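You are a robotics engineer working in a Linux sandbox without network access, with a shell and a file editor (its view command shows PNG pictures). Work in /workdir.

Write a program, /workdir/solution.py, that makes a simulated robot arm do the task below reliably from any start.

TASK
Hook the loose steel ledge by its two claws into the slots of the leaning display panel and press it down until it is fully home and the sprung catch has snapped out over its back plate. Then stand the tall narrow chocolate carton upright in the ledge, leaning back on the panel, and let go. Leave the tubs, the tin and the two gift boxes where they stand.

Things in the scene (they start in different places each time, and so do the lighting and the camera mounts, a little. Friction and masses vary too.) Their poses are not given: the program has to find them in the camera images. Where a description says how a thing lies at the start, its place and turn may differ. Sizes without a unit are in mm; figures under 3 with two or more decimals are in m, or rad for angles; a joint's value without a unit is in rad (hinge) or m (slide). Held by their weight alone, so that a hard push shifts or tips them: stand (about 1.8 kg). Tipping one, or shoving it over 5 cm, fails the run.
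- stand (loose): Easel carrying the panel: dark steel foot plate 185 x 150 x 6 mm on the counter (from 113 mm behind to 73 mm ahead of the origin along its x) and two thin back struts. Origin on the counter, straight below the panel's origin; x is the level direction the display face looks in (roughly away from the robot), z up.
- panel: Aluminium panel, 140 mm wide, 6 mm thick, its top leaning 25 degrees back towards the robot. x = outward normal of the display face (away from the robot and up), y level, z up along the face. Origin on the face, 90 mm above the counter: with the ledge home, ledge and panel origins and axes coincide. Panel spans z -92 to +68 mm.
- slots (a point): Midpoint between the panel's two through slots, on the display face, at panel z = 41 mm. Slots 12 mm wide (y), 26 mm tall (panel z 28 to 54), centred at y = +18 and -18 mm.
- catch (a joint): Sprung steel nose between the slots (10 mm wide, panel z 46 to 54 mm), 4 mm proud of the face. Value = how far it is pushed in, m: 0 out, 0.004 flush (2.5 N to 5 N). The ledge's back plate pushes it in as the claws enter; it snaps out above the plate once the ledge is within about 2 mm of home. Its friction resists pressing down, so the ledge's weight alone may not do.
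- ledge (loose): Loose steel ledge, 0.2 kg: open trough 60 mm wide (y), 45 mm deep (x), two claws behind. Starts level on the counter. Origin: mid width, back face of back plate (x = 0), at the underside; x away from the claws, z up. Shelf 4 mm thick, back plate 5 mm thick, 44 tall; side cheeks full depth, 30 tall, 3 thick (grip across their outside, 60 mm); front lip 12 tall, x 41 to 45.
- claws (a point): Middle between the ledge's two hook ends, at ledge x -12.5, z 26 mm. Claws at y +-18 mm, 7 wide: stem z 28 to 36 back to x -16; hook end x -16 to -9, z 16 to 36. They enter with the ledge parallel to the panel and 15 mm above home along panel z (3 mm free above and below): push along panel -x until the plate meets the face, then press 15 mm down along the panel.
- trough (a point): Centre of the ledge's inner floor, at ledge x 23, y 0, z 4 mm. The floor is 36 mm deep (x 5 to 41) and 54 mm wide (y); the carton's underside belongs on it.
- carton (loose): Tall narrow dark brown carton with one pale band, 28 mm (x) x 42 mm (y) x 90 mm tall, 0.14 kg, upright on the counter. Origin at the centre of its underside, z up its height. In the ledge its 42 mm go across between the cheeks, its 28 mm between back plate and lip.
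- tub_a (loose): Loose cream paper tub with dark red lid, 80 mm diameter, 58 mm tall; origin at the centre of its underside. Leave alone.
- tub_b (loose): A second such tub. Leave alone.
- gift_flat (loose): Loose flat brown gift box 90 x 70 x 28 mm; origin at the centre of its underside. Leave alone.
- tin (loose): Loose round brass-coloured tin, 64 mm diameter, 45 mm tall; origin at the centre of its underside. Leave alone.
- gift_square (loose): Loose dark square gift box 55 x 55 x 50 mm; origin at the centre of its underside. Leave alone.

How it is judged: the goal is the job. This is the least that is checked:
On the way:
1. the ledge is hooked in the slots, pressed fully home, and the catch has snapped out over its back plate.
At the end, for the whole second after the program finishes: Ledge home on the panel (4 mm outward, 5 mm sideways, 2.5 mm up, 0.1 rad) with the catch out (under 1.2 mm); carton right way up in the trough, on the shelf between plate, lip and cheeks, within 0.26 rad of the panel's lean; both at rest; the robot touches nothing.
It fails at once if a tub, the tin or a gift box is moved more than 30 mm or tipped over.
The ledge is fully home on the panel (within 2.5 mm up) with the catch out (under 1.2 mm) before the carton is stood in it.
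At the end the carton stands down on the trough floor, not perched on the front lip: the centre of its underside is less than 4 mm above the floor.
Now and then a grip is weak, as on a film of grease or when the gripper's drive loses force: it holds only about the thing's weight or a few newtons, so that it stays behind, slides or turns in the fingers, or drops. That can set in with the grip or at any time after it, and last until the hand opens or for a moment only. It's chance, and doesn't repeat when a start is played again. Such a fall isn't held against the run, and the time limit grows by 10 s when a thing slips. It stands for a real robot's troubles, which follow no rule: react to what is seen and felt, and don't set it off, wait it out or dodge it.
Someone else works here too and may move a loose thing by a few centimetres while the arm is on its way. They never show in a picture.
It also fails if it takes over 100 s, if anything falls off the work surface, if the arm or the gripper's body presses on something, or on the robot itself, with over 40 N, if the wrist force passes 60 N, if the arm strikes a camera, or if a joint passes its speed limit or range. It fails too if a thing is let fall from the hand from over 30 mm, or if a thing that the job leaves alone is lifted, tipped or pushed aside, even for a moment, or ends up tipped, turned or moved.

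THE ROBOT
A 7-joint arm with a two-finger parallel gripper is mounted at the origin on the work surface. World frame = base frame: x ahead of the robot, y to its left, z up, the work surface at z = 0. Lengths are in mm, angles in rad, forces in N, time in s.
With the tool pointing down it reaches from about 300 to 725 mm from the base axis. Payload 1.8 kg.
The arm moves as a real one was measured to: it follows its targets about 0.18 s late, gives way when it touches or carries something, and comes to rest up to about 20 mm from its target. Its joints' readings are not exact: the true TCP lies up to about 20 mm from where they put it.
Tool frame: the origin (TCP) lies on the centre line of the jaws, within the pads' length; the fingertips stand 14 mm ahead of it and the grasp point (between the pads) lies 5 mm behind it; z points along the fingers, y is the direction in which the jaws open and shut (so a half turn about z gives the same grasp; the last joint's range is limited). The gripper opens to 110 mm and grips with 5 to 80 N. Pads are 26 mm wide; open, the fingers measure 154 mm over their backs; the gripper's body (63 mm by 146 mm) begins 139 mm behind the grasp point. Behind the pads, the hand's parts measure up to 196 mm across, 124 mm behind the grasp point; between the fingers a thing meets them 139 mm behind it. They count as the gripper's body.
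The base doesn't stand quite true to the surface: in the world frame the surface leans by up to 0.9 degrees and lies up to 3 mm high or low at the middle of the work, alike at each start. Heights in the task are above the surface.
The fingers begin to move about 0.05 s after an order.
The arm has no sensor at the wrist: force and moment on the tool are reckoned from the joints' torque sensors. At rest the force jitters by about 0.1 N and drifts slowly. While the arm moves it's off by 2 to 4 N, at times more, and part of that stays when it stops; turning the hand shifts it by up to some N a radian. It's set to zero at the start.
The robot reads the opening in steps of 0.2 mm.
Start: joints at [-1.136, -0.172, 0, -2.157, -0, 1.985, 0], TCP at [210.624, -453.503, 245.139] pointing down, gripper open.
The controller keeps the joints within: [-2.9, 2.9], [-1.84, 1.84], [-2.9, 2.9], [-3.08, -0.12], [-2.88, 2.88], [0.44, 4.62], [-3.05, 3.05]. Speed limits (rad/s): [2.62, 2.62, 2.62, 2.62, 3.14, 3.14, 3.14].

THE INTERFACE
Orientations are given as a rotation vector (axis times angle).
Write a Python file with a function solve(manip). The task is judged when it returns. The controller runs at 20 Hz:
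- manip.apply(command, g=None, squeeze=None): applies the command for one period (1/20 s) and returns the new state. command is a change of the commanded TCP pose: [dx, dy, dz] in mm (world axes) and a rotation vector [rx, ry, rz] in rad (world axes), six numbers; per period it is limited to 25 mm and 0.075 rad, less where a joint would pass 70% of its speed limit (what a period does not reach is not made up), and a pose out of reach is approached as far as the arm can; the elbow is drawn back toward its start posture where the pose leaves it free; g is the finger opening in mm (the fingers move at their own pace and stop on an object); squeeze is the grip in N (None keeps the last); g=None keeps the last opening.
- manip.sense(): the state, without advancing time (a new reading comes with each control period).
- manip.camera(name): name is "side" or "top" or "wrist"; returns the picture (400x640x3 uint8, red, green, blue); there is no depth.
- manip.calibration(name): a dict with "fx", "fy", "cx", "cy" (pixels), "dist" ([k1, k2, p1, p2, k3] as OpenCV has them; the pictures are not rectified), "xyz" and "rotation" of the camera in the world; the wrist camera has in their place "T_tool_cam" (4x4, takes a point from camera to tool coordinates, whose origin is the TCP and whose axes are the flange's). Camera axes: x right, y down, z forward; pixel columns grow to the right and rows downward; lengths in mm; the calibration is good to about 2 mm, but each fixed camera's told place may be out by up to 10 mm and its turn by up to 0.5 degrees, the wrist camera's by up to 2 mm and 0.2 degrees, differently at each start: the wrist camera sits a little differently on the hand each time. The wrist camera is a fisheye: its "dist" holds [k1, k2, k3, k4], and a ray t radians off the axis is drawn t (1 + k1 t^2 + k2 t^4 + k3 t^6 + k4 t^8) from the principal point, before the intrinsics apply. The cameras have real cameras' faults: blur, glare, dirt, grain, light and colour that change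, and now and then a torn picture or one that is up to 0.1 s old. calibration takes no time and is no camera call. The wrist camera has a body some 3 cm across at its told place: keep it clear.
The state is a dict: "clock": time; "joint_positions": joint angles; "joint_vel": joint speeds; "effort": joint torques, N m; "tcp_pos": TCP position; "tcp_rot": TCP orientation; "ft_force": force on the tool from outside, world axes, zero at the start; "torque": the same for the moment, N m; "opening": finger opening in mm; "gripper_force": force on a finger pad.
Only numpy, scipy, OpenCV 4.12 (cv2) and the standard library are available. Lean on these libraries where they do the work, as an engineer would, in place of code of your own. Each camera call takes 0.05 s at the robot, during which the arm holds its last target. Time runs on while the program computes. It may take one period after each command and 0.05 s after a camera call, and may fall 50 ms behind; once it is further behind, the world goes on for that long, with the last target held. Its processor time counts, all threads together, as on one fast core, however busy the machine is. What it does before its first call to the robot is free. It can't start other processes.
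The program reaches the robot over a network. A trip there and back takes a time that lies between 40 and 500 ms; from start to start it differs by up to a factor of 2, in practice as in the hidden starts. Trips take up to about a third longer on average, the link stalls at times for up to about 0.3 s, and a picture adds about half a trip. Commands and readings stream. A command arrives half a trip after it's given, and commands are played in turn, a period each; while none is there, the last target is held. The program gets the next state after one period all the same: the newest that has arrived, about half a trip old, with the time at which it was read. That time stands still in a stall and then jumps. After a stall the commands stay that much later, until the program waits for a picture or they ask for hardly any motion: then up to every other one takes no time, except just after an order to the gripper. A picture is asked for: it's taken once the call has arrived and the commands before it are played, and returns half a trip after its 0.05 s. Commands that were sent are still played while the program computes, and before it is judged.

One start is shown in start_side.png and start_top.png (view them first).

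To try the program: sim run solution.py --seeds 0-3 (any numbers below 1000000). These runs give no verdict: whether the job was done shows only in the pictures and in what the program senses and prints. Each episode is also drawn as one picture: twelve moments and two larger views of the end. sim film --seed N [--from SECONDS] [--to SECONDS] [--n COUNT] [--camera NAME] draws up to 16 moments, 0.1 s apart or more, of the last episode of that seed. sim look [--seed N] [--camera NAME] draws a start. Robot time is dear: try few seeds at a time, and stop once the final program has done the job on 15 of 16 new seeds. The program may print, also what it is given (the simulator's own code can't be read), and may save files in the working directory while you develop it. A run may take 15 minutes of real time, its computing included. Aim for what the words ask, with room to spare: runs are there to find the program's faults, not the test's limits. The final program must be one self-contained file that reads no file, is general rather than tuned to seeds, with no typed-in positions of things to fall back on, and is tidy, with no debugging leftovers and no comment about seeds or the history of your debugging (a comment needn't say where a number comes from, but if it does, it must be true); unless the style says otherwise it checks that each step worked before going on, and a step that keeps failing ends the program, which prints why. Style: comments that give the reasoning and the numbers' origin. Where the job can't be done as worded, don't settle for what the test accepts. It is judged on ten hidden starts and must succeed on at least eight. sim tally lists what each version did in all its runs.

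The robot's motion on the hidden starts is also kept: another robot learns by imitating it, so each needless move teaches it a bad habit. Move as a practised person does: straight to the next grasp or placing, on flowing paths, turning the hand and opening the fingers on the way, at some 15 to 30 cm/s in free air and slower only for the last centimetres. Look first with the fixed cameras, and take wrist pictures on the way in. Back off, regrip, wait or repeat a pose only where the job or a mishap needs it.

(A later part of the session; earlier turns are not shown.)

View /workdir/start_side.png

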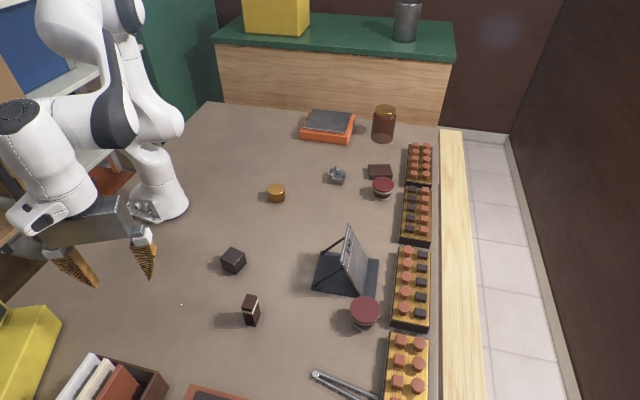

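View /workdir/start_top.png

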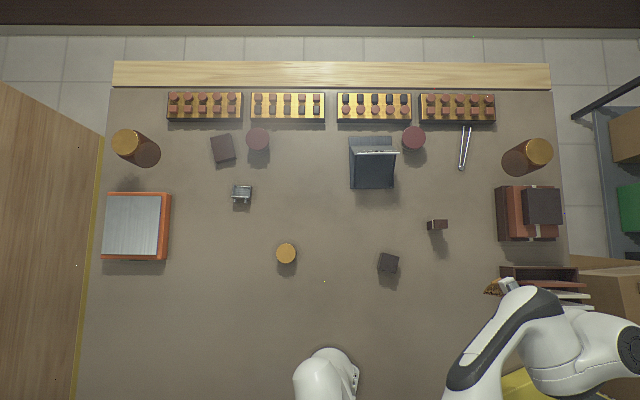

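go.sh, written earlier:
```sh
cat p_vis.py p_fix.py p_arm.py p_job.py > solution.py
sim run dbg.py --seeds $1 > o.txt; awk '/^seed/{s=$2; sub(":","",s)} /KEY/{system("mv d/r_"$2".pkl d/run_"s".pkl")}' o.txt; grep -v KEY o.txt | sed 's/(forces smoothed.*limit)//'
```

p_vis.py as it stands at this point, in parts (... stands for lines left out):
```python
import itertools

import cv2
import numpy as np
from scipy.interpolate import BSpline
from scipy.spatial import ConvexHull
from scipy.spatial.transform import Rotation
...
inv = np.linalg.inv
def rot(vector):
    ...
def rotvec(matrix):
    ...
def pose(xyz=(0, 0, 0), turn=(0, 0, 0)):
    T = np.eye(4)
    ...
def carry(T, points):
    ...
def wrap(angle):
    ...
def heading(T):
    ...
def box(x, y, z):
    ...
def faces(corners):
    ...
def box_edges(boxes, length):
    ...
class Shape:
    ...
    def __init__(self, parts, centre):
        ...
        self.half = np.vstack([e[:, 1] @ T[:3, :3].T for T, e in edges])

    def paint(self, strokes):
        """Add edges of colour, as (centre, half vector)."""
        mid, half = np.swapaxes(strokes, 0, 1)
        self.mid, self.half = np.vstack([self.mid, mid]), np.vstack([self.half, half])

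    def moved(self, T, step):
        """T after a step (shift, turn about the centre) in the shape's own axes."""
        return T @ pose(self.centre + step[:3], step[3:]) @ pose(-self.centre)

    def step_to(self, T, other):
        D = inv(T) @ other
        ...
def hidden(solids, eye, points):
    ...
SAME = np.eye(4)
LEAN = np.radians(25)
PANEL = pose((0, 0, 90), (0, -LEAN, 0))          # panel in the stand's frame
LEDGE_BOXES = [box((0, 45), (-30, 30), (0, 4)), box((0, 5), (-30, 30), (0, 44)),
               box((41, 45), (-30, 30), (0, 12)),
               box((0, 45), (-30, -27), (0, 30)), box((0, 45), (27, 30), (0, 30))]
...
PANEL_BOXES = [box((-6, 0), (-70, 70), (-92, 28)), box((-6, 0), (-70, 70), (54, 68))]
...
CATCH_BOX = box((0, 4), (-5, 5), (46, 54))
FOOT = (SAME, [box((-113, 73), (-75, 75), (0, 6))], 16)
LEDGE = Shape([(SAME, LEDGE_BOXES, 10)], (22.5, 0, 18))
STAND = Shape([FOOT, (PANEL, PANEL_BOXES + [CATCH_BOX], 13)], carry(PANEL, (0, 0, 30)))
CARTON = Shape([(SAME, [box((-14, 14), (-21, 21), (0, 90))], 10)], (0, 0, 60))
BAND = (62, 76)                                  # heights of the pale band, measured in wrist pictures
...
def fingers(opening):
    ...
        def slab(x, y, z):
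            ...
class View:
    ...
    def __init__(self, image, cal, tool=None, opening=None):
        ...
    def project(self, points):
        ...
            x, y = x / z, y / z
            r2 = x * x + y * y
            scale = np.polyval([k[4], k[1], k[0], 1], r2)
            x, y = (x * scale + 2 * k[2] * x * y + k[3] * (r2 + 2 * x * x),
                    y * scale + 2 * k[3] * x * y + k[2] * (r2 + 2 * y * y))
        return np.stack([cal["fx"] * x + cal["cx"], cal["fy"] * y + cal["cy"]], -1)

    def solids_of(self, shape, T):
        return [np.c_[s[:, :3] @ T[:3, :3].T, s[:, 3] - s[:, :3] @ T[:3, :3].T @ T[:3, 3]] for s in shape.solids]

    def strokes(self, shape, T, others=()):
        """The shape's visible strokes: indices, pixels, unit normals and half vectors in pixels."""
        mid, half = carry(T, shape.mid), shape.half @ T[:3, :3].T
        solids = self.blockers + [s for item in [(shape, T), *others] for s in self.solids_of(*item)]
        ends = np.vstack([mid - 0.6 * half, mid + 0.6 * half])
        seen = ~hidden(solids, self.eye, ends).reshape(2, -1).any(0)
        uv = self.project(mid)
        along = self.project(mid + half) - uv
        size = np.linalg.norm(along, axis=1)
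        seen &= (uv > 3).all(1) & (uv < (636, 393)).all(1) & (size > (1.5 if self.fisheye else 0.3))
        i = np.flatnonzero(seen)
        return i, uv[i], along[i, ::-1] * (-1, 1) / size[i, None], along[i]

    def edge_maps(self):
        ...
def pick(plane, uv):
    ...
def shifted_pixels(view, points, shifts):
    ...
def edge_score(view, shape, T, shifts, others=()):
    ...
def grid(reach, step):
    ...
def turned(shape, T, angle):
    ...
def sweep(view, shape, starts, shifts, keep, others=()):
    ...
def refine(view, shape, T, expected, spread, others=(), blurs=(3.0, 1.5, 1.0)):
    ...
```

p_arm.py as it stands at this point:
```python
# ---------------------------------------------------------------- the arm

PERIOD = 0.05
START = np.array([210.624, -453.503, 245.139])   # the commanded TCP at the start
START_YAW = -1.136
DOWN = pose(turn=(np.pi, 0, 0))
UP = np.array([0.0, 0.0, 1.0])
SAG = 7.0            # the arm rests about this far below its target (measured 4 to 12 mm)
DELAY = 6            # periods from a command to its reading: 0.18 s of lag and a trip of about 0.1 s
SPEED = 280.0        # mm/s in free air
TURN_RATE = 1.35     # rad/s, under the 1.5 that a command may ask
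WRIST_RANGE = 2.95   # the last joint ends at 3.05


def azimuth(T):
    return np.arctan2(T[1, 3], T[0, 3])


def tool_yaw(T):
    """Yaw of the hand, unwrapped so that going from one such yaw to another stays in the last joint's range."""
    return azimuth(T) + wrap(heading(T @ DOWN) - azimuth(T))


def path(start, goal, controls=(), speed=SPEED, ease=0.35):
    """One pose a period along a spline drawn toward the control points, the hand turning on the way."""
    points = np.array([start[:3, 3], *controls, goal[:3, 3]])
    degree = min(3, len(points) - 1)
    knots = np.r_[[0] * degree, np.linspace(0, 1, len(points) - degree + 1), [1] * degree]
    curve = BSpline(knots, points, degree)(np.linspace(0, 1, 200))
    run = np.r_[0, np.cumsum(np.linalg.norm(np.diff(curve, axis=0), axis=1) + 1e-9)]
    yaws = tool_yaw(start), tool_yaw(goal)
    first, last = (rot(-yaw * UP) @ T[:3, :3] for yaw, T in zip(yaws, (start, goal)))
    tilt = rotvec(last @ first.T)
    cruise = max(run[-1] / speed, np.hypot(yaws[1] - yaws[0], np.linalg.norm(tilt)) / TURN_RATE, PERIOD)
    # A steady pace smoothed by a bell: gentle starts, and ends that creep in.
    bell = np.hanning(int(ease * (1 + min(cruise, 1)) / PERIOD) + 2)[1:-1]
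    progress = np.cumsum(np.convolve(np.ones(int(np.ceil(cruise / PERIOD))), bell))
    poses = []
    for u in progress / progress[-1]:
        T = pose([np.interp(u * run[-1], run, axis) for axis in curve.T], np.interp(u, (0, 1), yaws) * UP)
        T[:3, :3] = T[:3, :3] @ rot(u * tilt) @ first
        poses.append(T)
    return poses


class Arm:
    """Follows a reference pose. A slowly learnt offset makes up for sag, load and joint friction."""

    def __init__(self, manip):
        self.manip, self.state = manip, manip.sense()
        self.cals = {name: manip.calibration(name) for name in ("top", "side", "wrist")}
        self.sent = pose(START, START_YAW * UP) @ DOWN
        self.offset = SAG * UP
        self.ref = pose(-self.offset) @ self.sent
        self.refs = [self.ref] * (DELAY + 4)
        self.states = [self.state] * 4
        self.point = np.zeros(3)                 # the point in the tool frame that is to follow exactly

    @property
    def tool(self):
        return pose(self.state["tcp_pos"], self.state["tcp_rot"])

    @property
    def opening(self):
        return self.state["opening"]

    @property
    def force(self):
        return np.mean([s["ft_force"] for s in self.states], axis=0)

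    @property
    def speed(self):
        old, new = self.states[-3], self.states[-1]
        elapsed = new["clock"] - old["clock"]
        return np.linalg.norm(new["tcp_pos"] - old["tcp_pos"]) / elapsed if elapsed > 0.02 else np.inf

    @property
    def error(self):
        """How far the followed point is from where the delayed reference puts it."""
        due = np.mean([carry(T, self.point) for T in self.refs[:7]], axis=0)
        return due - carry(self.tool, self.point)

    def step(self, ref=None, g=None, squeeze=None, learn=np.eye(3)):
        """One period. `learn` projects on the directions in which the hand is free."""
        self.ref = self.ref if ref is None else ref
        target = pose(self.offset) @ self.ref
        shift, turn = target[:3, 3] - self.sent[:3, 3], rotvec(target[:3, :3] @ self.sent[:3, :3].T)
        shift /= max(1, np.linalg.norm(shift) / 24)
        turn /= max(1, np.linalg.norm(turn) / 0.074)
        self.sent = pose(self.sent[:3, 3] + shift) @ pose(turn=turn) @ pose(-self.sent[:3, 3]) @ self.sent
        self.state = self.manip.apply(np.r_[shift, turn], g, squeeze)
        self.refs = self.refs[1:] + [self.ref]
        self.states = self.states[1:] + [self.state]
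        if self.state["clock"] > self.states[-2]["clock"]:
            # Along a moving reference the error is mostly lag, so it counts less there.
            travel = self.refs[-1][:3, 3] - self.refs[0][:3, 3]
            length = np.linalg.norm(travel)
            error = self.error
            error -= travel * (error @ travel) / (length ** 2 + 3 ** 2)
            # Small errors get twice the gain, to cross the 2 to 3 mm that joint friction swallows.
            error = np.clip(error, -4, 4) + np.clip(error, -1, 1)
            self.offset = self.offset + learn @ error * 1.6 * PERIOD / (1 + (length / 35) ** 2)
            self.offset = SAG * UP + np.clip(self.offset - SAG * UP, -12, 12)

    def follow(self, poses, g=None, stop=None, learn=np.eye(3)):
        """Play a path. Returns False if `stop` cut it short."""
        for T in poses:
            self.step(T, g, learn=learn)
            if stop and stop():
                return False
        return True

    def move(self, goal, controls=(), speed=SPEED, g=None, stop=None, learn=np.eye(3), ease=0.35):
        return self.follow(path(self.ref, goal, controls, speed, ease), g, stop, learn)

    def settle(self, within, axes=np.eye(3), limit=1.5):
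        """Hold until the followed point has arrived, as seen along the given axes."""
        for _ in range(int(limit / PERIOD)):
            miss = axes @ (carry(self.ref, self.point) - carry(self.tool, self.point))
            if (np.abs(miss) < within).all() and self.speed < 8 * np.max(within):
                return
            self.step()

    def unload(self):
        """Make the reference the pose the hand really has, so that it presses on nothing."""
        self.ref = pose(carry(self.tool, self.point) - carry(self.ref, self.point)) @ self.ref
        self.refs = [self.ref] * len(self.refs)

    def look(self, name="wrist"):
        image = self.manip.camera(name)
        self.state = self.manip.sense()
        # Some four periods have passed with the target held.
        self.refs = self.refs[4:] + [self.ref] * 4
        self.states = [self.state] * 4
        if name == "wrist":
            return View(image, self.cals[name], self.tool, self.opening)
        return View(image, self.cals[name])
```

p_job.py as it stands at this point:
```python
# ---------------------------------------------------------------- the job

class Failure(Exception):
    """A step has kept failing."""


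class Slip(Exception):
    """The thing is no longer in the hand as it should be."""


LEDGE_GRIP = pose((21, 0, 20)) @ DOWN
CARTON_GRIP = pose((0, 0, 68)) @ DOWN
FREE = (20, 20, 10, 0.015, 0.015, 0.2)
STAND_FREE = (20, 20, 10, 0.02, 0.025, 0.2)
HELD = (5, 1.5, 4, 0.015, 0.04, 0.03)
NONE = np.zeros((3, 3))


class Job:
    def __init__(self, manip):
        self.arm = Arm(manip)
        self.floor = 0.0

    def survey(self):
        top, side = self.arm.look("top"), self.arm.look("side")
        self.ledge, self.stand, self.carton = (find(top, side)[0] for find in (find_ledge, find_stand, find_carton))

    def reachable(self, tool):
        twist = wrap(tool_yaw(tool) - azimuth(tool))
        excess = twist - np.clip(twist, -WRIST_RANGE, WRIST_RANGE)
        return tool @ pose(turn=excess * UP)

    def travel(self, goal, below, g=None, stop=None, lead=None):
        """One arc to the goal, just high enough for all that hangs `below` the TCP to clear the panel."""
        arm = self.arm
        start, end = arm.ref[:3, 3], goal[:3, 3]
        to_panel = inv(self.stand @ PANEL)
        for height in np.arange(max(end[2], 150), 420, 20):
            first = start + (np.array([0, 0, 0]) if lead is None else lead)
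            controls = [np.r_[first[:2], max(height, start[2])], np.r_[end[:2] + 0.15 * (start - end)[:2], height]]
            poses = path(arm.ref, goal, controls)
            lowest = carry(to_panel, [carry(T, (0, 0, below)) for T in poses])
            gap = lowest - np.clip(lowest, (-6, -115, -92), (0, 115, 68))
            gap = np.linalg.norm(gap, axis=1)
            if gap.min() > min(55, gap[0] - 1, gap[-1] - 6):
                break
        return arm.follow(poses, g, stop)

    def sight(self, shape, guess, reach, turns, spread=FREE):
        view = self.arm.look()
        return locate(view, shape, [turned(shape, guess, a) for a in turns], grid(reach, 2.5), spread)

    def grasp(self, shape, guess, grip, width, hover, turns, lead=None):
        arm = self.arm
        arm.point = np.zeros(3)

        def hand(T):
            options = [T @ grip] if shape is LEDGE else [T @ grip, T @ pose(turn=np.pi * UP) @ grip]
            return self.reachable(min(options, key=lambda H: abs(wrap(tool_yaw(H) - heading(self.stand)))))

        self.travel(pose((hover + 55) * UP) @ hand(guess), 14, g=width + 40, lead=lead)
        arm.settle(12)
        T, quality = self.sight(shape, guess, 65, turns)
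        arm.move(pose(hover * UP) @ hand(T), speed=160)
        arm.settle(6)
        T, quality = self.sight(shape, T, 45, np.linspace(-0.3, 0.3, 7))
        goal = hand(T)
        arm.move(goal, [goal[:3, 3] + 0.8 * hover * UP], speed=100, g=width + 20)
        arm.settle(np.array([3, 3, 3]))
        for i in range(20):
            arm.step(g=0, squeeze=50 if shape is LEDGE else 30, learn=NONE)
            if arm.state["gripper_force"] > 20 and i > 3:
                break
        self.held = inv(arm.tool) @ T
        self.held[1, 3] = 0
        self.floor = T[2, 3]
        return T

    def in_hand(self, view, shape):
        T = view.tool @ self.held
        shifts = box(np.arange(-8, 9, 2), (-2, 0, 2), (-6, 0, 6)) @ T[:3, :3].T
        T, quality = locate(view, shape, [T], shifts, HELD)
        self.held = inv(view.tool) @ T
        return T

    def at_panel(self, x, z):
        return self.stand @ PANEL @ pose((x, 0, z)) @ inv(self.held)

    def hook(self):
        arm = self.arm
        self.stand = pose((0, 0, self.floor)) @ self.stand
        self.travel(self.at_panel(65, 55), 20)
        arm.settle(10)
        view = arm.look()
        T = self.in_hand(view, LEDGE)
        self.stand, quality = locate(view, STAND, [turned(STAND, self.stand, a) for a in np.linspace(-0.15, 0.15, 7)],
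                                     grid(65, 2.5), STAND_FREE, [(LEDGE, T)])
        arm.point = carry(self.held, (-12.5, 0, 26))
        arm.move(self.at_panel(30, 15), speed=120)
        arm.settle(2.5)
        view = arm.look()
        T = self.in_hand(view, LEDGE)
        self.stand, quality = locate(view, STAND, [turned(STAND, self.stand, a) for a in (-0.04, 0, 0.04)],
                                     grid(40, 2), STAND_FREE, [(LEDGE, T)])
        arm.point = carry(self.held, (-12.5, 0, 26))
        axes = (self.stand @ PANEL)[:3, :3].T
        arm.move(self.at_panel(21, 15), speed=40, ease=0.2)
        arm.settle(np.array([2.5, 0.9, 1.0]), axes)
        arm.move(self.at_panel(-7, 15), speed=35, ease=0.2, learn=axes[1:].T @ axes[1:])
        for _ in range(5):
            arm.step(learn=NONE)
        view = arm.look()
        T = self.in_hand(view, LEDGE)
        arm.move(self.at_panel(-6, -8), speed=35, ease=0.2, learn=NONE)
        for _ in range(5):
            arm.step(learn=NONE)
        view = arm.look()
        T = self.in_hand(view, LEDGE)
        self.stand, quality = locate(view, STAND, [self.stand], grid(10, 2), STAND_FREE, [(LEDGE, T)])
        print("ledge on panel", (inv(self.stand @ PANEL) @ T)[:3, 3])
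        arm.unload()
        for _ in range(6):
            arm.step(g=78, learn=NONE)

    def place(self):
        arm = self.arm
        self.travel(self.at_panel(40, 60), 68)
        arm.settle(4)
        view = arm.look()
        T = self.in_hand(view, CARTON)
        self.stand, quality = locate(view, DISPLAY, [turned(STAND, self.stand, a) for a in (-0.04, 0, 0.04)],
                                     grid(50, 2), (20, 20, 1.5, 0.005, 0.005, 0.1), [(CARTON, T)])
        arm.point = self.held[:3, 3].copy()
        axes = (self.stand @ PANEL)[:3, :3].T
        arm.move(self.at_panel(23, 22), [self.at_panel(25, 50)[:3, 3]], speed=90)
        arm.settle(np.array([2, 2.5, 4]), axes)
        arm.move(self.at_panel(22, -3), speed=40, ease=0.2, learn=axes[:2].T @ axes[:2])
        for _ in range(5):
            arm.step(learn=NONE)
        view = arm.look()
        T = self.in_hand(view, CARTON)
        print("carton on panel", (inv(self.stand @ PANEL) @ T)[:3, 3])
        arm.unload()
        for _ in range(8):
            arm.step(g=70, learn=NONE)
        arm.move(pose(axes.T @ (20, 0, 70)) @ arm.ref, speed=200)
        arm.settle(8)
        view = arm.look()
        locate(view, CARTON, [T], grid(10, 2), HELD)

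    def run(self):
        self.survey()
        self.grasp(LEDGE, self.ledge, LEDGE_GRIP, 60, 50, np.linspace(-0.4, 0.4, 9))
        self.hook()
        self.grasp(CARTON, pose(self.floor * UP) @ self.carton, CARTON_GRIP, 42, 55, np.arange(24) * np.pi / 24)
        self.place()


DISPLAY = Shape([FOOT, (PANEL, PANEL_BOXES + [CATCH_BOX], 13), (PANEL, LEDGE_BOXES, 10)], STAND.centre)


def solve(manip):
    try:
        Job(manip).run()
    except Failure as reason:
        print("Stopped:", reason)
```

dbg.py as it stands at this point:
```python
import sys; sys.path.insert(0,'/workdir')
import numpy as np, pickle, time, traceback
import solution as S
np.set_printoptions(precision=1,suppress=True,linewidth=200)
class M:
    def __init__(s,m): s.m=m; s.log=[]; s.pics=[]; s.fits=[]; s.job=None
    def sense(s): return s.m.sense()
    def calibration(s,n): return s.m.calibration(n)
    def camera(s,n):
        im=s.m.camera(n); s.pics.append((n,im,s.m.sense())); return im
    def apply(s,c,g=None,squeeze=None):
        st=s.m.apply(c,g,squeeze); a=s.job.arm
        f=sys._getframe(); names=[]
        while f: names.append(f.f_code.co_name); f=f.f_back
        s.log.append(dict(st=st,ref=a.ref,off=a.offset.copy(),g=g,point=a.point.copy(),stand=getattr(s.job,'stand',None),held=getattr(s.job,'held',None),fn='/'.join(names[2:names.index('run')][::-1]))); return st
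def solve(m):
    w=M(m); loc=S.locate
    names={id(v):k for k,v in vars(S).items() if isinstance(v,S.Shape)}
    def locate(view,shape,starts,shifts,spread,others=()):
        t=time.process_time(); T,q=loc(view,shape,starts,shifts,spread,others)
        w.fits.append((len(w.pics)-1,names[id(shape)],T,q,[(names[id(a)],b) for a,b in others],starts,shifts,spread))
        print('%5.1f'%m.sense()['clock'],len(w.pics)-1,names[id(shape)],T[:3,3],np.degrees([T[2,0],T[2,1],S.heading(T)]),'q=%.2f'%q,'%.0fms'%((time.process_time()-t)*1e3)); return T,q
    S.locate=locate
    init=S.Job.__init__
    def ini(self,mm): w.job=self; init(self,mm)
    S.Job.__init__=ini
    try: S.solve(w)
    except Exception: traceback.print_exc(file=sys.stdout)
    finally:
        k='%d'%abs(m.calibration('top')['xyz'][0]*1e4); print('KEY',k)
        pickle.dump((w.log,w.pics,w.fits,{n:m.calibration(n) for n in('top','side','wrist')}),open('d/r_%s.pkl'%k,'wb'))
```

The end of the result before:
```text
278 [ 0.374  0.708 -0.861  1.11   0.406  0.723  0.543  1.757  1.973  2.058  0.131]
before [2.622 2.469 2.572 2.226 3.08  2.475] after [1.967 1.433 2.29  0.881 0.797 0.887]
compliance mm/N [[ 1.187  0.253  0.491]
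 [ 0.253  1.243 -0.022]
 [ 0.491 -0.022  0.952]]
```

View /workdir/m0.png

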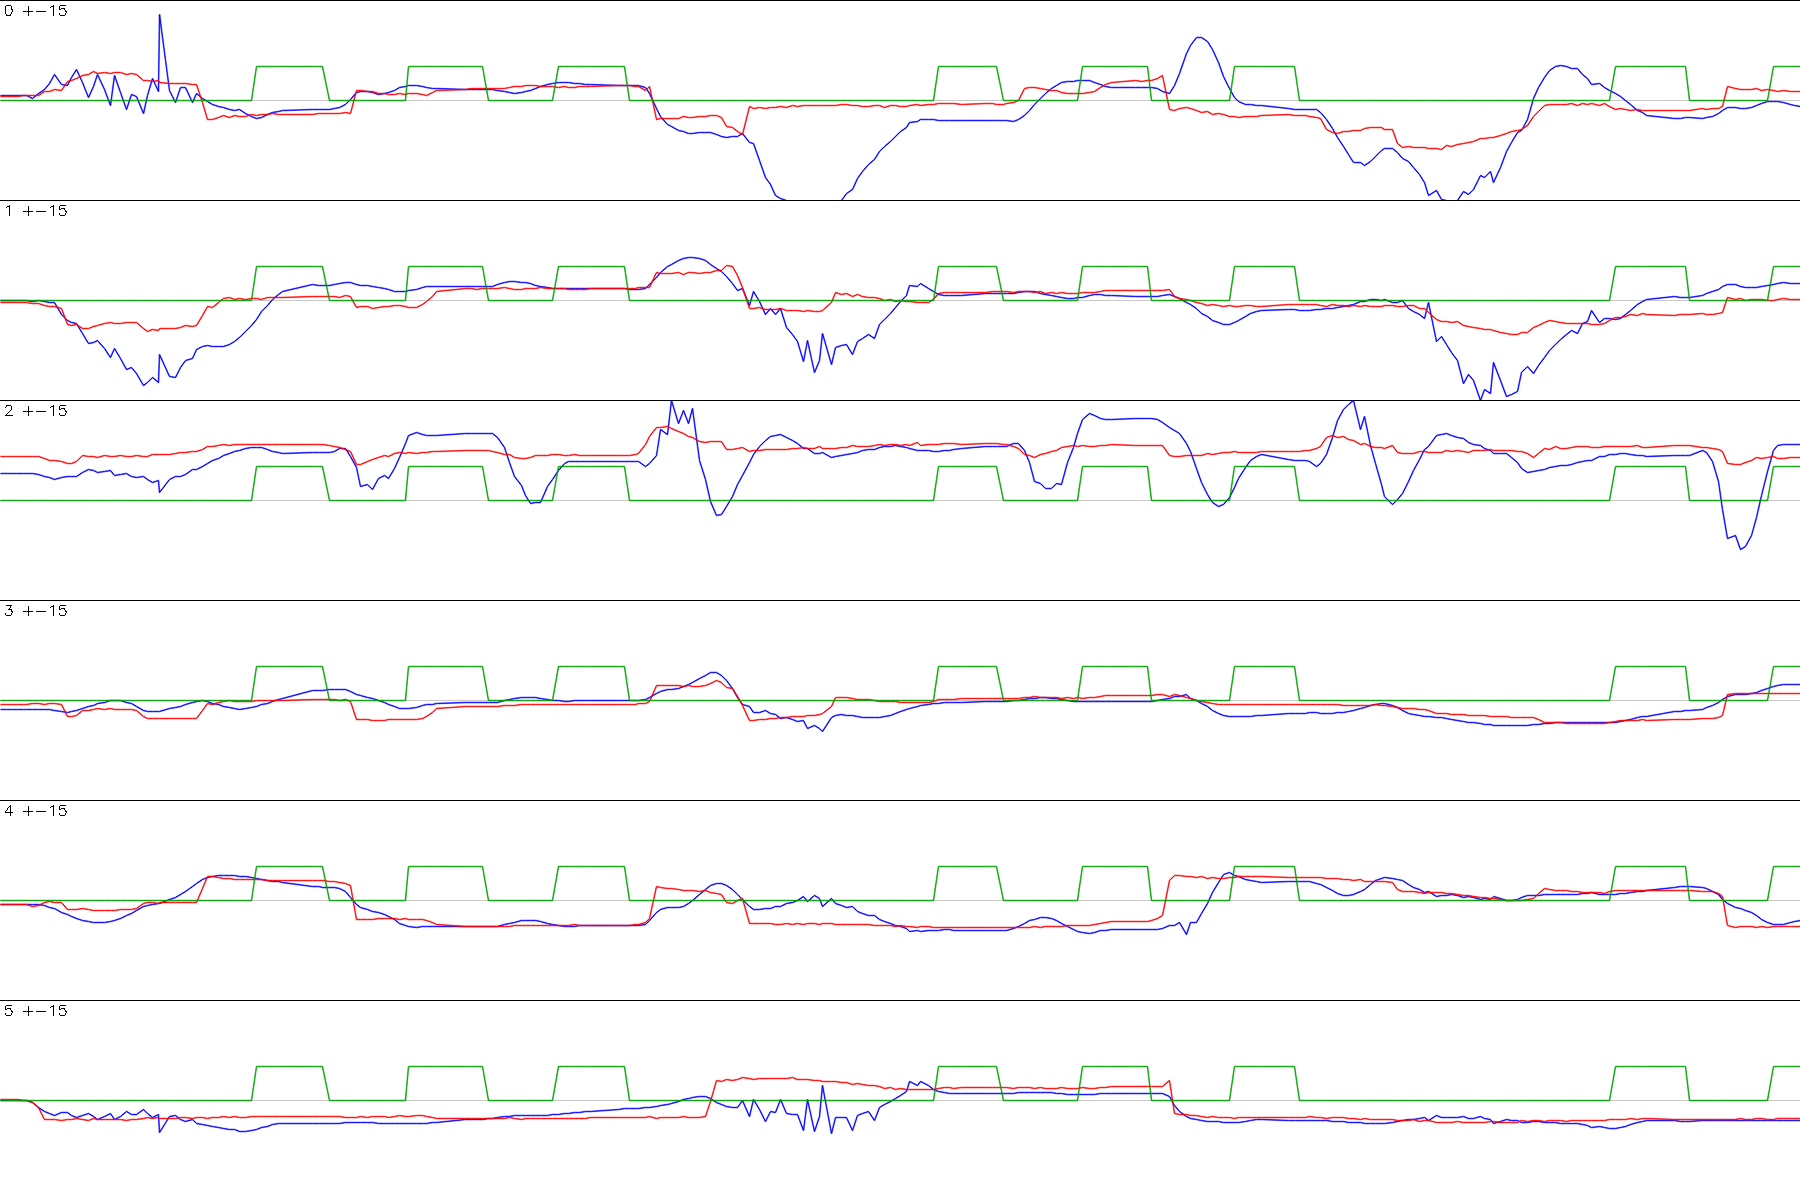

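```bash
cd /workdir; python3 - <<'E'
s=open('p_vis.py').read()
s=s.replace('import itertools','import copy\nimport itertools')
s=s.replace('''    def moved(self''','''    def joined(self, other, T):
        """This shape with another fixed to it at T."""
        both = copy.copy(self)
        both.corners = self.corners + [carry(T, c) for c in other.corners]
        both.solids = self.solids + other.planes(T)
        both.paint(np.stack([carry(T, other.mid), other.half @ T[:3, :3].T], 1))
        return both

    def planes(self, T):
        return [s @ inv(T) for s in self.solids]

    def moved(self''')
a=s.index('    def solids_of'); b=s.index('    def strokes')
s=s[:a]+s[b:]
s=s.replace("[s for item in [(shape, T), *others] for s in self.solids_of(*item)]","[s for thing, at in [(shape, T), *others] for s in thing.planes(at)]")
s=s.replace("        return [s @ inv(T) for s in self.solids]","        back = inv(T)\n        return [s @ back for s in self.solids]")
open('p_vis.py','w').write(s)

s=open('p_arm.py').read()
a=s.index('    def step(self'); b=s.index('    def follow')
s=s[:a]+'''    def step(self, ref=None, g=None, squeeze=None, free=ALL):
        """One period. `free` projects on the directions in which the hand touches nothing."""
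        self.ref = self.ref if ref is None else ref
        target = pose(self.offset + self.nudge) @ self.ref
        shift, turn = target[:3, 3] - self.sent[:3, 3], rotvec(target[:3, :3] @ self.sent[:3, :3].T)
        shift /= max(1, np.linalg.norm(shift) / 24)
        turn /= max(1, np.linalg.norm(turn) / 0.074)
        self.sent[:3, 3] += shift
        self.sent[:3, :3] = rot(turn) @ self.sent[:3, :3]
        self.state = self.manip.apply(np.r_[shift, turn], g, squeeze)
        self.refs = self.refs[1:] + [self.ref]
        self.states = self.states[1:] + [self.state]
        if self.state["clock"] > self.states[-2]["clock"]:
            self.correct(free)

    def correct(self, free):
        due = np.mean([carry(T, self.point) for T in self.refs[:7]], axis=0)
        error = due - carry(self.tool, self.point)
        # Along a moving reference the error is mostly lag, and in fast moves it says little at all.
        travel = self.refs[-1][:3, 3] - self.refs[0][:3, 3]
        length = np.linalg.norm(travel)
        error -= travel * (error @ travel) / (length ** 2 + 3 ** 2)
        calm = 1 / (1 + (length / 40) ** 2)
        # Small errors get twice the gain, to cross the 3 mm or so that joint friction swallows.
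        error = calm * free @ (np.clip(error, -4, 4) + np.clip(error, -1, 1))
        self.nudge += 0.4 * (0.4 * error - self.nudge)
        learnt = self.offset - SAG * UP + 1.6 * PERIOD * error
        # What friction asked for at one place is forgotten on the way to the next.
        self.offset = SAG * UP + np.clip(learnt * (1 - 0.06 * (1 - calm) ** 3), -12, 12)

'''+s[b:]
a=s.index('    @property\n    def error'); b=s.index('    def step(self')
s=s[:a]+s[b:]
s=s.replace("        self.offset = SAG * UP\n","        self.offset, self.nudge = SAG * UP, np.zeros(3)\n")
s=s.replace("learn=np.eye(3)","free=ALL").replace("learn=learn","free=free").replace("stop, learn)","stop, free)").replace("axes=np.eye(3)","axes=ALL")
s=s.replace("SAG = 7.0","ALL, NONE = np.eye(3), np.zeros((3, 3))\nSAG = 7.0").replace("DELAY = 6 ","DELAY = 7 ")
s=s.replace('''    def unload''','''    def press(self, direction, distance, lead, arrived=None, free=NONE, speed=35):
        """Go up to `distance` along the direction, never aiming more than `lead` ahead of the hand.

        The arm yields some 1.5 mm per newton, so the lead bounds the force however late the readings are.
        Returns when `arrived` says so or the hand has come to rest against something.
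        """
        start, gone, waited = self.ref, 0.0, 0
        for count in range(1, 100):
            reached = direction @ (carry(self.tool, self.point) - carry(start, self.point))
            further = min(gone + speed * PERIOD * min(1, count / 3), distance, max(gone, reached + lead))
            fresh = self.state["clock"] > self.states[-2]["clock"]
            waited = waited + fresh if further - gone < 0.3 else 0
            gone = further
            self.step(pose(gone * direction) @ start, free=free)
            if (arrived and arrived(gone)) or (waited >= DELAY and self.speed < 6):
                return

    def unload''')
open('p_arm.py','w').write(s)
E
cat > p_job.py <<'E'
# ---------------------------------------------------------------- the job

class Failure(Exception):
    """A step has kept failing."""


class Mishap(Exception):
    """A step went wrong in a way that taking hold afresh may mend."""


LEDGE_GRIP = pose((20, 0, 20)) @ DOWN
CARTON_GRIP = pose((0, 0, 68)) @ DOWN
FREE = (20, 20, 10, 0.015, 0.015, 0.2)
STAND_FREE = (20, 20, 10, 0.02, 0.025, 0.2)
HELD = (5, 1.5, 4, 0.015, 0.05, 0.03)
CLEAR = 0.45


def catch_shows(view, panel):
    face = box((4,), (-2, 0, 2), (48.5, 49.5))
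    nose = box((2,), (-2, 0, 2), (54,))
    plate = box((4,), (-10, -9, 9, 10), (49,))
    return [float(np.median(pick(view.light, view.project(carry(panel, p))[None]))) for p in (face, nose, plate)]


class Job:
    def __init__(self, manip):
        self.arm = Arm(manip)
        self.floor = 0.0
        self.width = 0

    def survey(self):
        top, side = self.arm.look("top"), self.arm.look("side")
        self.ledge, self.stand, self.carton = (find(top, side)[0] for find in (find_ledge, find_stand, find_carton))

    @property
    def panel(self):
        return self.stand @ PANEL

    def on_panel(self):
        return inv(self.panel) @ self.arm.tool @ self.held

    def lost(self):
        return self.arm.opening < self.width - 8

    def reachable(self, tool):
        twist = wrap(tool_yaw(tool) - azimuth(tool))
        excess = twist - np.clip(twist, -WRIST_RANGE, WRIST_RANGE)
        return tool @ pose(turn=excess * UP)

    def travel(self, goal, below, g=None, stop=None):
        """One arc to the goal, just high enough for all that hangs `below` the TCP to clear the panel."""
        arm = self.arm
        start, end = arm.ref[:3, 3], goal[:3, 3]
        to_panel = inv(self.panel)
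        for height in np.arange(max(end[2], 150), 420, 20):
            controls = [np.r_[start[:2], max(height, start[2])], np.r_[end[:2] + 0.2 * (start - end)[:2], height]]
            poses = path(arm.ref, goal, controls)
            lowest = carry(to_panel, [carry(T, (0, 0, below)) for T in poses])
            gap = np.linalg.norm(lowest - np.clip(lowest, (-6, -115, -92), (0, 115, 68)), axis=1)
            if gap.min() > min(50, 0.9 * gap[0], 0.8 * gap[-1]):
                break
        return arm.follow(poses, g, stop)

    def sight(self, shape, guess, reach, turns):
        for _ in range(2):
            view = self.arm.look()
            T, quality = locate(view, shape, [turned(shape, guess, a) for a in turns], grid(reach, 2.5), FREE)
            if quality > CLEAR:
                return T
            reach, turns = 75, np.arange(42) * np.pi / 21
        raise Mishap("it is not where it was expected")

    def grasp(self, shape, guess, grip, width, hover, turns):
        arm = self.arm
        arm.point = np.zeros(3)

        def hand(T):
            options = [T @ grip] if shape is LEDGE else [T @ grip, T @ pose(turn=np.pi * UP) @ grip]
            return self.reachable(min(options, key=lambda H: abs(wrap(tool_yaw(H) - heading(self.stand)))))

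        self.travel(pose((hover + 55) * UP) @ hand(guess), 14, g=width + 40)
        arm.settle(12)
        T = self.sight(shape, guess, 65, turns)
        for _ in range(3):
            arm.move(pose(hover * UP) @ hand(T), speed=160)
            arm.settle(6)
            T = self.sight(shape, T, 50, np.linspace(-0.3, 0.3, 7))
            goal = hand(T)
            if np.linalg.norm((goal - arm.ref)[:2, 3]) < 14:
                break
        arm.move(goal, [goal[:3, 3] + 0.8 * hover * UP], speed=100, g=width + 20)
        arm.settle(3.5)
        for i in range(20):
            arm.step(g=0, squeeze=50 if shape is LEDGE else 30, free=NONE)
            if arm.state["gripper_force"] > 20 and i > 3:
                break
        self.width = width
        if abs(arm.opening - width) > 7:
            raise Mishap("the fingers missed it")
        self.held = inv(arm.tool) @ T
        self.held[1, 3] = 0
        self.floor = T[2, 3]

    def in_hand(self, view, shape, others=()):
        T = view.tool @ self.held
        shifts = box(np.arange(-8, 9, 2), (-2, 0, 2), (-6, 0, 6)) @ T[:3, :3].T
        T, quality = locate(view, shape, [T], shifts, HELD, others)
        self.held = inv(view.tool) @ T
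        return T

    def find_panel(self, view, reach, turn, others, shape=STAND, spread=STAND_FREE):
        starts = [turned(STAND, self.stand, a) for a in np.arange(-turn, turn + 0.01, 0.04)]
        self.stand, quality = locate(view, shape, starts, grid(reach, 2.5), spread, others)

    def at_panel(self, x, z, y=0):
        return self.panel @ pose((x, y, z)) @ inv(self.held)

    def hook(self):
        arm = self.arm
        self.stand[2, 3] = self.floor
        if not self.travel(self.at_panel(68, 52), 20, stop=self.lost):
            raise Mishap("it fell")
        arm.settle(8)
        view = arm.look()
        self.find_panel(view, 65, 0.16, [(LEDGE, self.in_hand(view, LEDGE))])
        arm.point = carry(self.held, (-12.5, 0, 26))
        arm.move(self.at_panel(26, 15), [self.at_panel(55, 15)[:3, 3]], speed=90)
        for _ in range(4):
            axes = self.panel[:3, :3].T
            arm.settle(np.array([4, 1.5, 2]), axes)
            view = arm.look()
            self.find_panel(view, 40, 0.04, [(LEDGE, self.in_hand(view, LEDGE))])
            arm.point = carry(self.held, (-12.5, 0, 26))
            miss = self.on_panel()[:3, 3] - (26, 0, 15)
            print("  miss", miss)
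            arm.move(self.at_panel(22, 15), speed=40, ease=0.15)
            if np.abs(miss[1:]).max() < 3.5:
                break
        axes = self.panel[:3, :3].T
        arm.settle(np.array([8, 0.9, 1.1]), axes)
        print("  before", self.on_panel()[:3, 3])
        arm.press(-axes[0], 32, 14, lambda gone: gone > 31 and self.on_panel()[0, 3] < 4, axes[1:].T @ axes[1:])
        print("  in", self.on_panel()[:3, 3])
        if self.on_panel()[0, 3] > 8:
            raise Mishap("blocked")
        arm.press(-axes[2], 30, 20)
        view = arm.look()
        T = self.in_hand(view, LEDGE, [(STAND, self.stand)])
        self.find_panel(view, 10, 0, [(LEDGE, T)])
        print("  ledge on panel", self.on_panel()[:3, 3], np.degrees(rotvec(self.on_panel())), catch_shows(view, self.panel), arm.force @ axes.T)
        self.seat = self.on_panel()[1, 3]
        self.release(78)

    def release(self, opening):
        arm = self.arm
        arm.move(pose(carry(arm.tool, arm.point) - carry(arm.ref, arm.point)) @ arm.ref, speed=150, free=NONE, ease=0.1)
        for _ in range(6):
            arm.step(g=opening, free=NONE)

    def place(self):
        arm = self.arm
        if not self.travel(self.at_panel(40, 60, self.seat), 68, stop=self.lost):
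            raise Mishap("it fell")
        arm.settle(8)
        view = arm.look()
        display = STAND.joined(LEDGE, PANEL @ pose((0, self.seat, 0)))
        self.find_panel(view, 50, 0.08, [(CARTON, self.in_hand(view, CARTON))], display, (20, 20, 1.5, 0.005, 0.005, 0.1))
        arm.point = self.held[:3, 3].copy()
        axes = self.panel[:3, :3].T
        arm.move(self.at_panel(23, 21, self.seat), [self.at_panel(27, 38, self.seat)[:3, 3]], speed=80)
        arm.settle(np.array([1.8, 2.5, 6]), axes)
        arm.press(-axes[2], 26, 12, free=axes[:2].T @ axes[:2])
        view = arm.look()
        T = self.in_hand(view, CARTON, [(display, self.stand)])
        self.find_panel(view, 10, 0, [(CARTON, T)], display, (20, 20, 1.5, 0.005, 0.005, 0.1))
        print("  carton on panel", self.on_panel()[:3, 3], np.degrees(rotvec(self.on_panel())))
        self.release(70)
        arm.move(pose(axes.T @ (15, 0, 65)) @ arm.ref, speed=200)
        for _ in range(4):
            arm.step()
        view = arm.look()
        T, _ = locate(view, CARTON, [T], grid(10, 2), HELD, [(display, self.stand)])
        self.find_panel(view, 10, 0, [(CARTON, T)], display, (20, 20, 1.5, 0.005, 0.005, 0.1))
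        print("  carton at last", (inv(self.panel) @ T)[:3, 3], np.degrees(rotvec(inv(self.panel) @ T)))

    def run(self):
        self.survey()
        try:
            self.grasp(LEDGE, self.ledge, LEDGE_GRIP, 60, 50, np.linspace(-0.4, 0.4, 9))
            self.hook()
            carton = pose(self.floor * UP) @ self.carton
            self.grasp(CARTON, carton, CARTON_GRIP, 42, 55, np.arange(24) * np.pi / 24)
            self.held = self.held if self.held[0, 0] > 0 else self.held @ pose(turn=np.pi * UP)
            self.place()
        except Mishap as m:
            print("MISHAP", m)
            for _ in range(15):
                self.arm.step(g=100)
            self.arm.look()


def solve(manip):
    try:
        Job(manip).run()
    except Failure as reason:
        print("Stopped:", reason)
E
sed -i "s/names\[id(shape)\]/names.get(id(shape),'STAND')/g; s/names\[id(a)\]/names.get(id(a),'STAND')/" dbg.py
sh go.sh 1-6
```

```text
seed 1: ran (29.98 s, 0.86 s of it while the program computed)
  peaks : {'wrist_N': 10.43, 'joint_speed': 0.31}
  printed:
      3.2 2 LEDGE [ 606.6 -330.1    9.6] [  0.6   0.1 -86.9] q=0.82 54ms
      4.6 3 LEDGE [ 607.6 -327.8   10.4] [  1.4   0.2 -86.6] q=0.74 48ms
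      8.8 4 LEDGE [707.1 -14.3 166.9] [22.4  0.9 15.8] q=0.78 31ms
      8.8 4 STAND [697.2 -52.9  12.3] [ 1.  -1.3 15.6] q=0.76 51ms
     11.3 5 LEDGE [710.1 -44.3 124.6] [23.5 -0.1 15.6] q=0.76 41ms
     11.4 5 STAND [696.6 -49.2  10.8] [ 1.5 -1.  15.1] q=0.70 37ms
      miss [-0.4 -0.8 -1.1]
      before [20.6 -0.7 15.4]
      in [ 3.7 -0.5 14.4]
     15.2 6 LEDGE [693.4 -48.  103. ] [25.6 -0.8 15. ] q=0.73 36ms
     15.3 6 STAND [695.8 -49.1  11.1] [ 1.2 -1.  15.4] q=0.71 28ms
      ledge on panel [0.8 0.  1.8] [-0.  -0.4 -0.5] [45.27056121826172, 39.0833854675293, 45.70653533935547] [4.7 4.4 3.3]
     18.6 7 CARTON [539.6 358.5   6.3] [ 0.7 -1.8 74.2] q=0.86 62ms
     19.9 8 CARTON [534.7 362.7   6.8] [ 0.8 -2.2 74.8] q=0.87 34ms
     24.2 9 CARTON [695.3 -45.1 168.1] [23.9 -0.4 16.7] q=0.71 23ms
     24.3 9 STAND [697.5 -51.3  11.2] [ 1.6 -1.  14.6] q=0.69 65ms
     27.0 10 CARTON [711.4 -44.5 111.3] [22.5 -0.7 15.1] q=0.67 26ms
     27.0 10 STAND [696.9 -51.4   9.7] [ 1.6 -0.9 14.7] q=0.65 40ms
      carton on panel [21.5  1.4  2.3] [0.3 3.4 0.3]
     28.6 11 CARTON [711.6 -45.1 111.3] [23.6 -0.6 14.7] q=0.79 25ms
     28.6 11 STAND [696.3 -53.6   8.1] [ 1.2 -0.9 14.9] q=0.68 43ms
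      carton at last [22.9  2.6  3.5] [ 0.2  1.9 -0.4]
seed 2: ran (31.08 s, 1.17 s of it while the program computed)
  peaks : {'wrist_N': 5.48, 'joint_speed': 0.72}; upsets: ['ledge was moved 19 mm at 3.0 s']
  printed:
      4.1 2 LEDGE [ 605.  -323.8    8.5] [-0.8 -0.  94.8] q=0.81 62ms
      5.6 3 LEDGE [ 604.5 -321.6    8.6] [-1.3 -0.  94.6] q=0.77 49ms
      9.8 4 LEDGE [654.1  15.8 169.5] [ 22.   -0.6 -10.2] q=0.79 31ms
      9.8 4 STAND [613.8  13.6  11.1] [  1.3  -0.1 -14.1] q=0.76 50ms
     11.9 5 LEDGE [628.3   9.3 126.2] [ 23.5  -1.2 -12.6] q=0.77 40ms
     11.9 5 STAND [612.5  17.7  10.5] [  1.5  -0.9 -13.8] q=0.77 36ms
      miss [ 3.1 -6.2 -0.8]
     12.8 6 LEDGE [622.4  17.4 122.2] [ 23.7  -2.  -12.3] q=0.77 38ms
     12.9 6 STAND [613.3  20.    9.3] [  1.7  -0.1 -13.8] q=0.75 37ms
      miss [-4.8 -0.6  0. ]
      before [19.8 -0.5 14.1]
      in [ 2.6  0.9 14.7]
     17.0 7 LEDGE [610.2  21.5 102.5] [ 25.5  -0.2 -12.7] q=0.75 59ms
     17.0 7 STAND [611.6  23.2   8.5] [  1.5   0.3 -13.7] q=0.76 50ms
      ledge on panel [ 3.  -1.5  3. ] [0.  0.  1.1] [60.317176818847656, 46.341854095458984, 55.50187301635742] [3.6 0.2 2.4]
     19.8 8 CARTON [526.1 252.    7.4] [ 1.6 -0.   5.9] q=0.81 67ms
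     21.1 9 CARTON [525.4 251.3   6.7] [ 2.1 -0.3  6. ] q=0.81 53ms
     25.1 10 CARTON [609.4  17.4 162.3] [ 23.4   0.7 -11.2] q=0.73 24ms
     25.1 10 STAND [615.8  20.    8.9] [  1.9  -0.  -13.9] q=0.70 56ms
     28.0 11 CARTON [629.6  15.3 108.8] [ 23.2  -0.4 -12.2] q=0.74 25ms
     28.1 11 STAND [614.3  21.2   8.2] [  1.9  -0.1 -13.8] q=0.68 40ms
      carton on panel [22.  -2.1  0.8] [0.4 3.  1.5]
     29.7 12 CARTON [628.   14.3 107. ] [ 22.1  -0.3 -12.7] q=0.67 32ms
     29.7 12 STAND [614.5  18.9   7.3] [  1.7  -0.2 -13.7] q=0.68 50ms
      carton at last [19.5 -1.6  1. ] [0.3 4.  0.9]
seed 3: ran (32.9 s, 1.45 s of it while the program computed)
  peaks : {'wrist_N': 4.51, 'joint_speed': 0.32}; upsets: ['ledge was moved 25 mm at 2.4 s']
  printed:
      3.8 2 LEDGE [ 593.6 -322.9    8.5] [-1.1 -0.1 48.3] q=0.75 57ms
      5.2 3 LEDGE [ 594.4 -319.5    8.6] [-1.9 -0.7 48.5] q=0.68 50ms
     10.2 4 LEDGE [ 723.5 -124.8  173.9] [24.1 -0.9  5.4] q=0.79 41ms
     10.4 4 STAND [ 687.5 -136.2   12.1] [ 1.1 -1.1  2.6] q=0.74 71ms
     12.7 5 LEDGE [ 701.5 -133.5  127.8] [23.7 -1.1  3. ] q=0.78 30ms
     12.7 5 STAND [ 684.6 -136.2   12.6] [ 0.8 -1.6  2.7] q=0.71 39ms
      miss [ 1.3 -1.3 -0.2]
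      before [24.7 -0.6 13.8]
      in [ 3.5  0.6 15.6]
     16.9 6 LEDGE [ 683.9 -135.5  104.7] [26.  -2.   2.2] q=0.72 54ms
     16.9 6 STAND [ 685.9 -134.7   13.3] [ 0.9 -1.3  2.5] q=0.65 51ms
      ledge on panel [-0.  -2.8  1.6] [-0.7 -1.1  0. ] [50.027198791503906, 30.55630111694336, 63.62323760986328] [-0.2 -0.3  1.5]
     20.3 7 CARTON [546.3 272.9  13.2] [  0.    0.  -90.6] q=0.72 62ms
     21.7 8 CARTON [545.4 276.9  11.6] [  0.3   0.3 -91.3] q=0.75 38ms
     26.3 9 CARTON [ 689.9 -133.7  166.1] [23.8 -0.7  5. ] q=0.70 22ms
     26.4 9 STAND [ 688.8 -135.    10.9] [ 0.5 -1.1  3.1] q=0.64 57ms
     29.7 10 CARTON [ 705.9 -134.6  113.4] [22.5 -0.2  4.2] q=0.70 31ms
     29.8 10 STAND [ 688.4 -134.9    9. ] [-0.2 -1.2  3.1] q=0.62 47ms
      carton on panel [21.6 -2.7  5.8] [1.3 1.7 0.6]
     31.5 11 CARTON [ 704.8 -135.1  111.6] [25.6 -0.4  3.2] q=0.79 48ms
     31.6 11 STAND [ 685.8 -136.4    8.5] [ 0.9 -1.1  2.7] q=0.68 50ms
      carton at last [24.1 -1.6  2.9] [ 0.9 -0.6  0.2]
seed 4: ran (29.4 s, 1.35 s of it while the program computed)
  peaks : {'wrist_N': 5.31, 'joint_speed': 0.57}
  printed:
      3.8 2 LEDGE [ 616.7 -250.3    7.6] [   0.5    0.1 -126.4] q=0.87 56ms
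      5.4 3 LEDGE [ 617.5 -246.7    7.3] [   0.6    0.7 -126.2] q=0.83 58ms
      9.3 4 LEDGE [666.   48.6 164.9] [ 22.3  -0.1 -16.3] q=0.78 31ms
      9.4 4 STAND [649.8  50.2  12. ] [  1.5   0.1 -13.8] q=0.84 49ms
     10.9 5 LEDGE [662.8  48.6 124.1] [ 23.9  -0.2 -13.2] q=0.79 34ms
     11.0 5 STAND [649.5  53.6   9.6] [  1.8   0.2 -13.7] q=0.83 34ms
      miss [ 0.1 -1.3 -0.7]
      before [21.6  0.1 13.8]
      in [ 2.2  0.6 13.3]
     15.3 6 LEDGE [644.7  53.2 100.7] [ 26.    0.1 -13.2] q=0.74 33ms
     15.3 6 STAND [647.7  56.    8.3] [  1.5   0.4 -13.7] q=0.81 28ms
      ledge on panel [ 1.2 -2.8  2.2] [-0.1 -0.5  0.6] [63.22990417480469, 69.88435363769531, 112.77186584472656] [ 6.4  1.8 -0.5]
     18.2 7 CARTON [514.  254.2   5.9] [ 0.7 -0.  57.2] q=0.78 89ms
     19.5 8 CARTON [512.9 256.    5.7] [ 0.3 -0.9 57. ] q=0.78 33ms
     23.4 9 CARTON [648.2  51.2 162.7] [ 24.9   0.3 -11.6] q=0.78 36ms
     23.5 9 STAND [652.  54.   9.] [  1.4   0.3 -13.9] q=0.77 86ms
     26.4 10 CARTON [667.2  46.8 108.7] [ 23.8  -0.  -13.1] q=0.71 33ms
     26.4 10 STAND [650.5  53.4   8.8] [  1.1   0.1 -13.9] q=0.75 45ms
      carton on panel [21.9 -2.3  0.3] [0.2 1.5 0.8]
     28.0 11 CARTON [665.4  46.4 112. ] [ 27.6   0.3 -14.2] q=0.68 32ms
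     28.1 11 STAND [650.9  52.1   9.2] [  1.4   0.1 -13.9] q=0.71 47ms
      carton at last [21.5 -2.   3.6] [ 0.1 -2.4 -0.4]
seed 5: ran (35.33 s, 1.55 s of it while the program computed)
  peaks : {'wrist_N': 4.69, 'joint_speed': 0.54}
  printed:
      5.4 2 LEDGE [520.9 248.4   8.9] [ 0.5 -0.1 72.2] q=0.80 83ms
      6.7 3 LEDGE [519.8 253.6  11.1] [ 0.6 -0.6 72.5] q=0.79 78ms
     11.3 4 LEDGE [689.2  24.6 174. ] [22.8 -0.4 -8.2] q=0.78 37ms
     11.4 4 STAND [668.7  20.4  14. ] [ 1.1 -1.1 -6.9] q=0.77 62ms
     13.5 5 LEDGE [684.3  19.9 130.2] [23.8 -1.9 -6.4] q=0.77 46ms
     13.6 5 STAND [665.7  24.4  11. ] [ 1.4 -0.1 -7.3] q=0.79 48ms
      miss [ 6.1 -2.3  1.8]
      before [22.5 -0.9 14.4]
      in [ 4.   0.3 15.6]
     18.0 6 LEDGE [663.9  25.2 104. ] [26.3 -0.  -6.8] q=0.74 35ms
     18.0 6 STAND [666.4  26.9  10. ] [ 1.6  0.1 -7.2] q=0.77 30ms
      ledge on panel [ 2.1 -1.8  3.5] [ 0.1 -0.7  0.3] [40.38011169433594, 27.135669708251953, 46.98035430908203] [ 0.9 -2.5  0.6]
     21.3 7 CARTON [ 385.1 -317.9    1.7] [-0.9 -0.  81.5] q=0.79 75ms
     24.5 8 CARTON [ 389.1 -319.8    2.4] [-1.3 -0.9 82.6] q=0.78 56ms
     29.3 9 CARTON [668.4  17.1 164.1] [24.4  0.7 -6.4] q=0.79 27ms
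     29.4 9 STAND [669.8  20.1   9.6] [ 1.  -0.4 -7.1] q=0.70 55ms
     32.2 10 CARTON [687.5  15.1 112.5] [23.5 -1.3 -6.6] q=0.72 37ms
     32.3 10 STAND [669.2  24.4   8. ] [ 0.3 -0.3 -6.8] q=0.69 58ms
      carton on panel [24.  -7.6  4.6] [-0.9  1.1  0.6]
     33.9 11 CARTON [687.9  14.2 115.9] [30.7 -0.6 -7.2] q=0.76 42ms
     33.9 11 STAND [668.3  22.9   8.2] [ 1.5 -0.3 -7.2] q=0.71 62ms
      carton at last [28.4 -6.7  5.7] [-0.3 -5.9  0.2]
seed 6: ran (19.24 s, 0.86 s of it while the program computed)
  peaks : {'wrist_N': 5.62, 'joint_speed': 0.42}
  printed:
      5.7 2 LEDGE [553.6 408.1  13.8] [  -1.1    0.1 -158.8] q=0.78 70ms
      7.1 3 LEDGE [553.5 411.5  15.7] [  -2.5    0.2 -159. ] q=0.74 52ms
     12.4 4 LEDGE [563.7 -83.8 178.4] [22.9  0.3 -2.8] q=0.63 36ms
     12.5 4 STAND [533.3 -89.3  11.4] [ 1.6 -0.5 -4.2] q=0.84 64ms
     14.9 5 LEDGE [543.3 -89.9 127.2] [19.2 -0.9 -3.9] q=0.56 35ms
     14.9 5 STAND [533.4 -87.7  10.7] [ 1.9 -0.4 -4.1] q=0.80 37ms
      miss [-2.4 -2.3  2.8]
      before [19.8 -0.  14.5]
      in [13.5 -0.7 15.1]
    MISHAP blocked
seed 1 drawn, picture: /workdir/pics/film_37_1.png
seed 2 drawn, picture: /workdir/pics/film_37_2.png
seed 3 drawn, picture: /workdir/pics/film_37_3.png
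seed 4 drawn, picture: /workdir/pics/film_37_4.png
seed 5 drawn, picture: /workdir/pics/film_37_5.png
seed 6 drawn, picture: /workdir/pics/film_37_6.png
6 run
```

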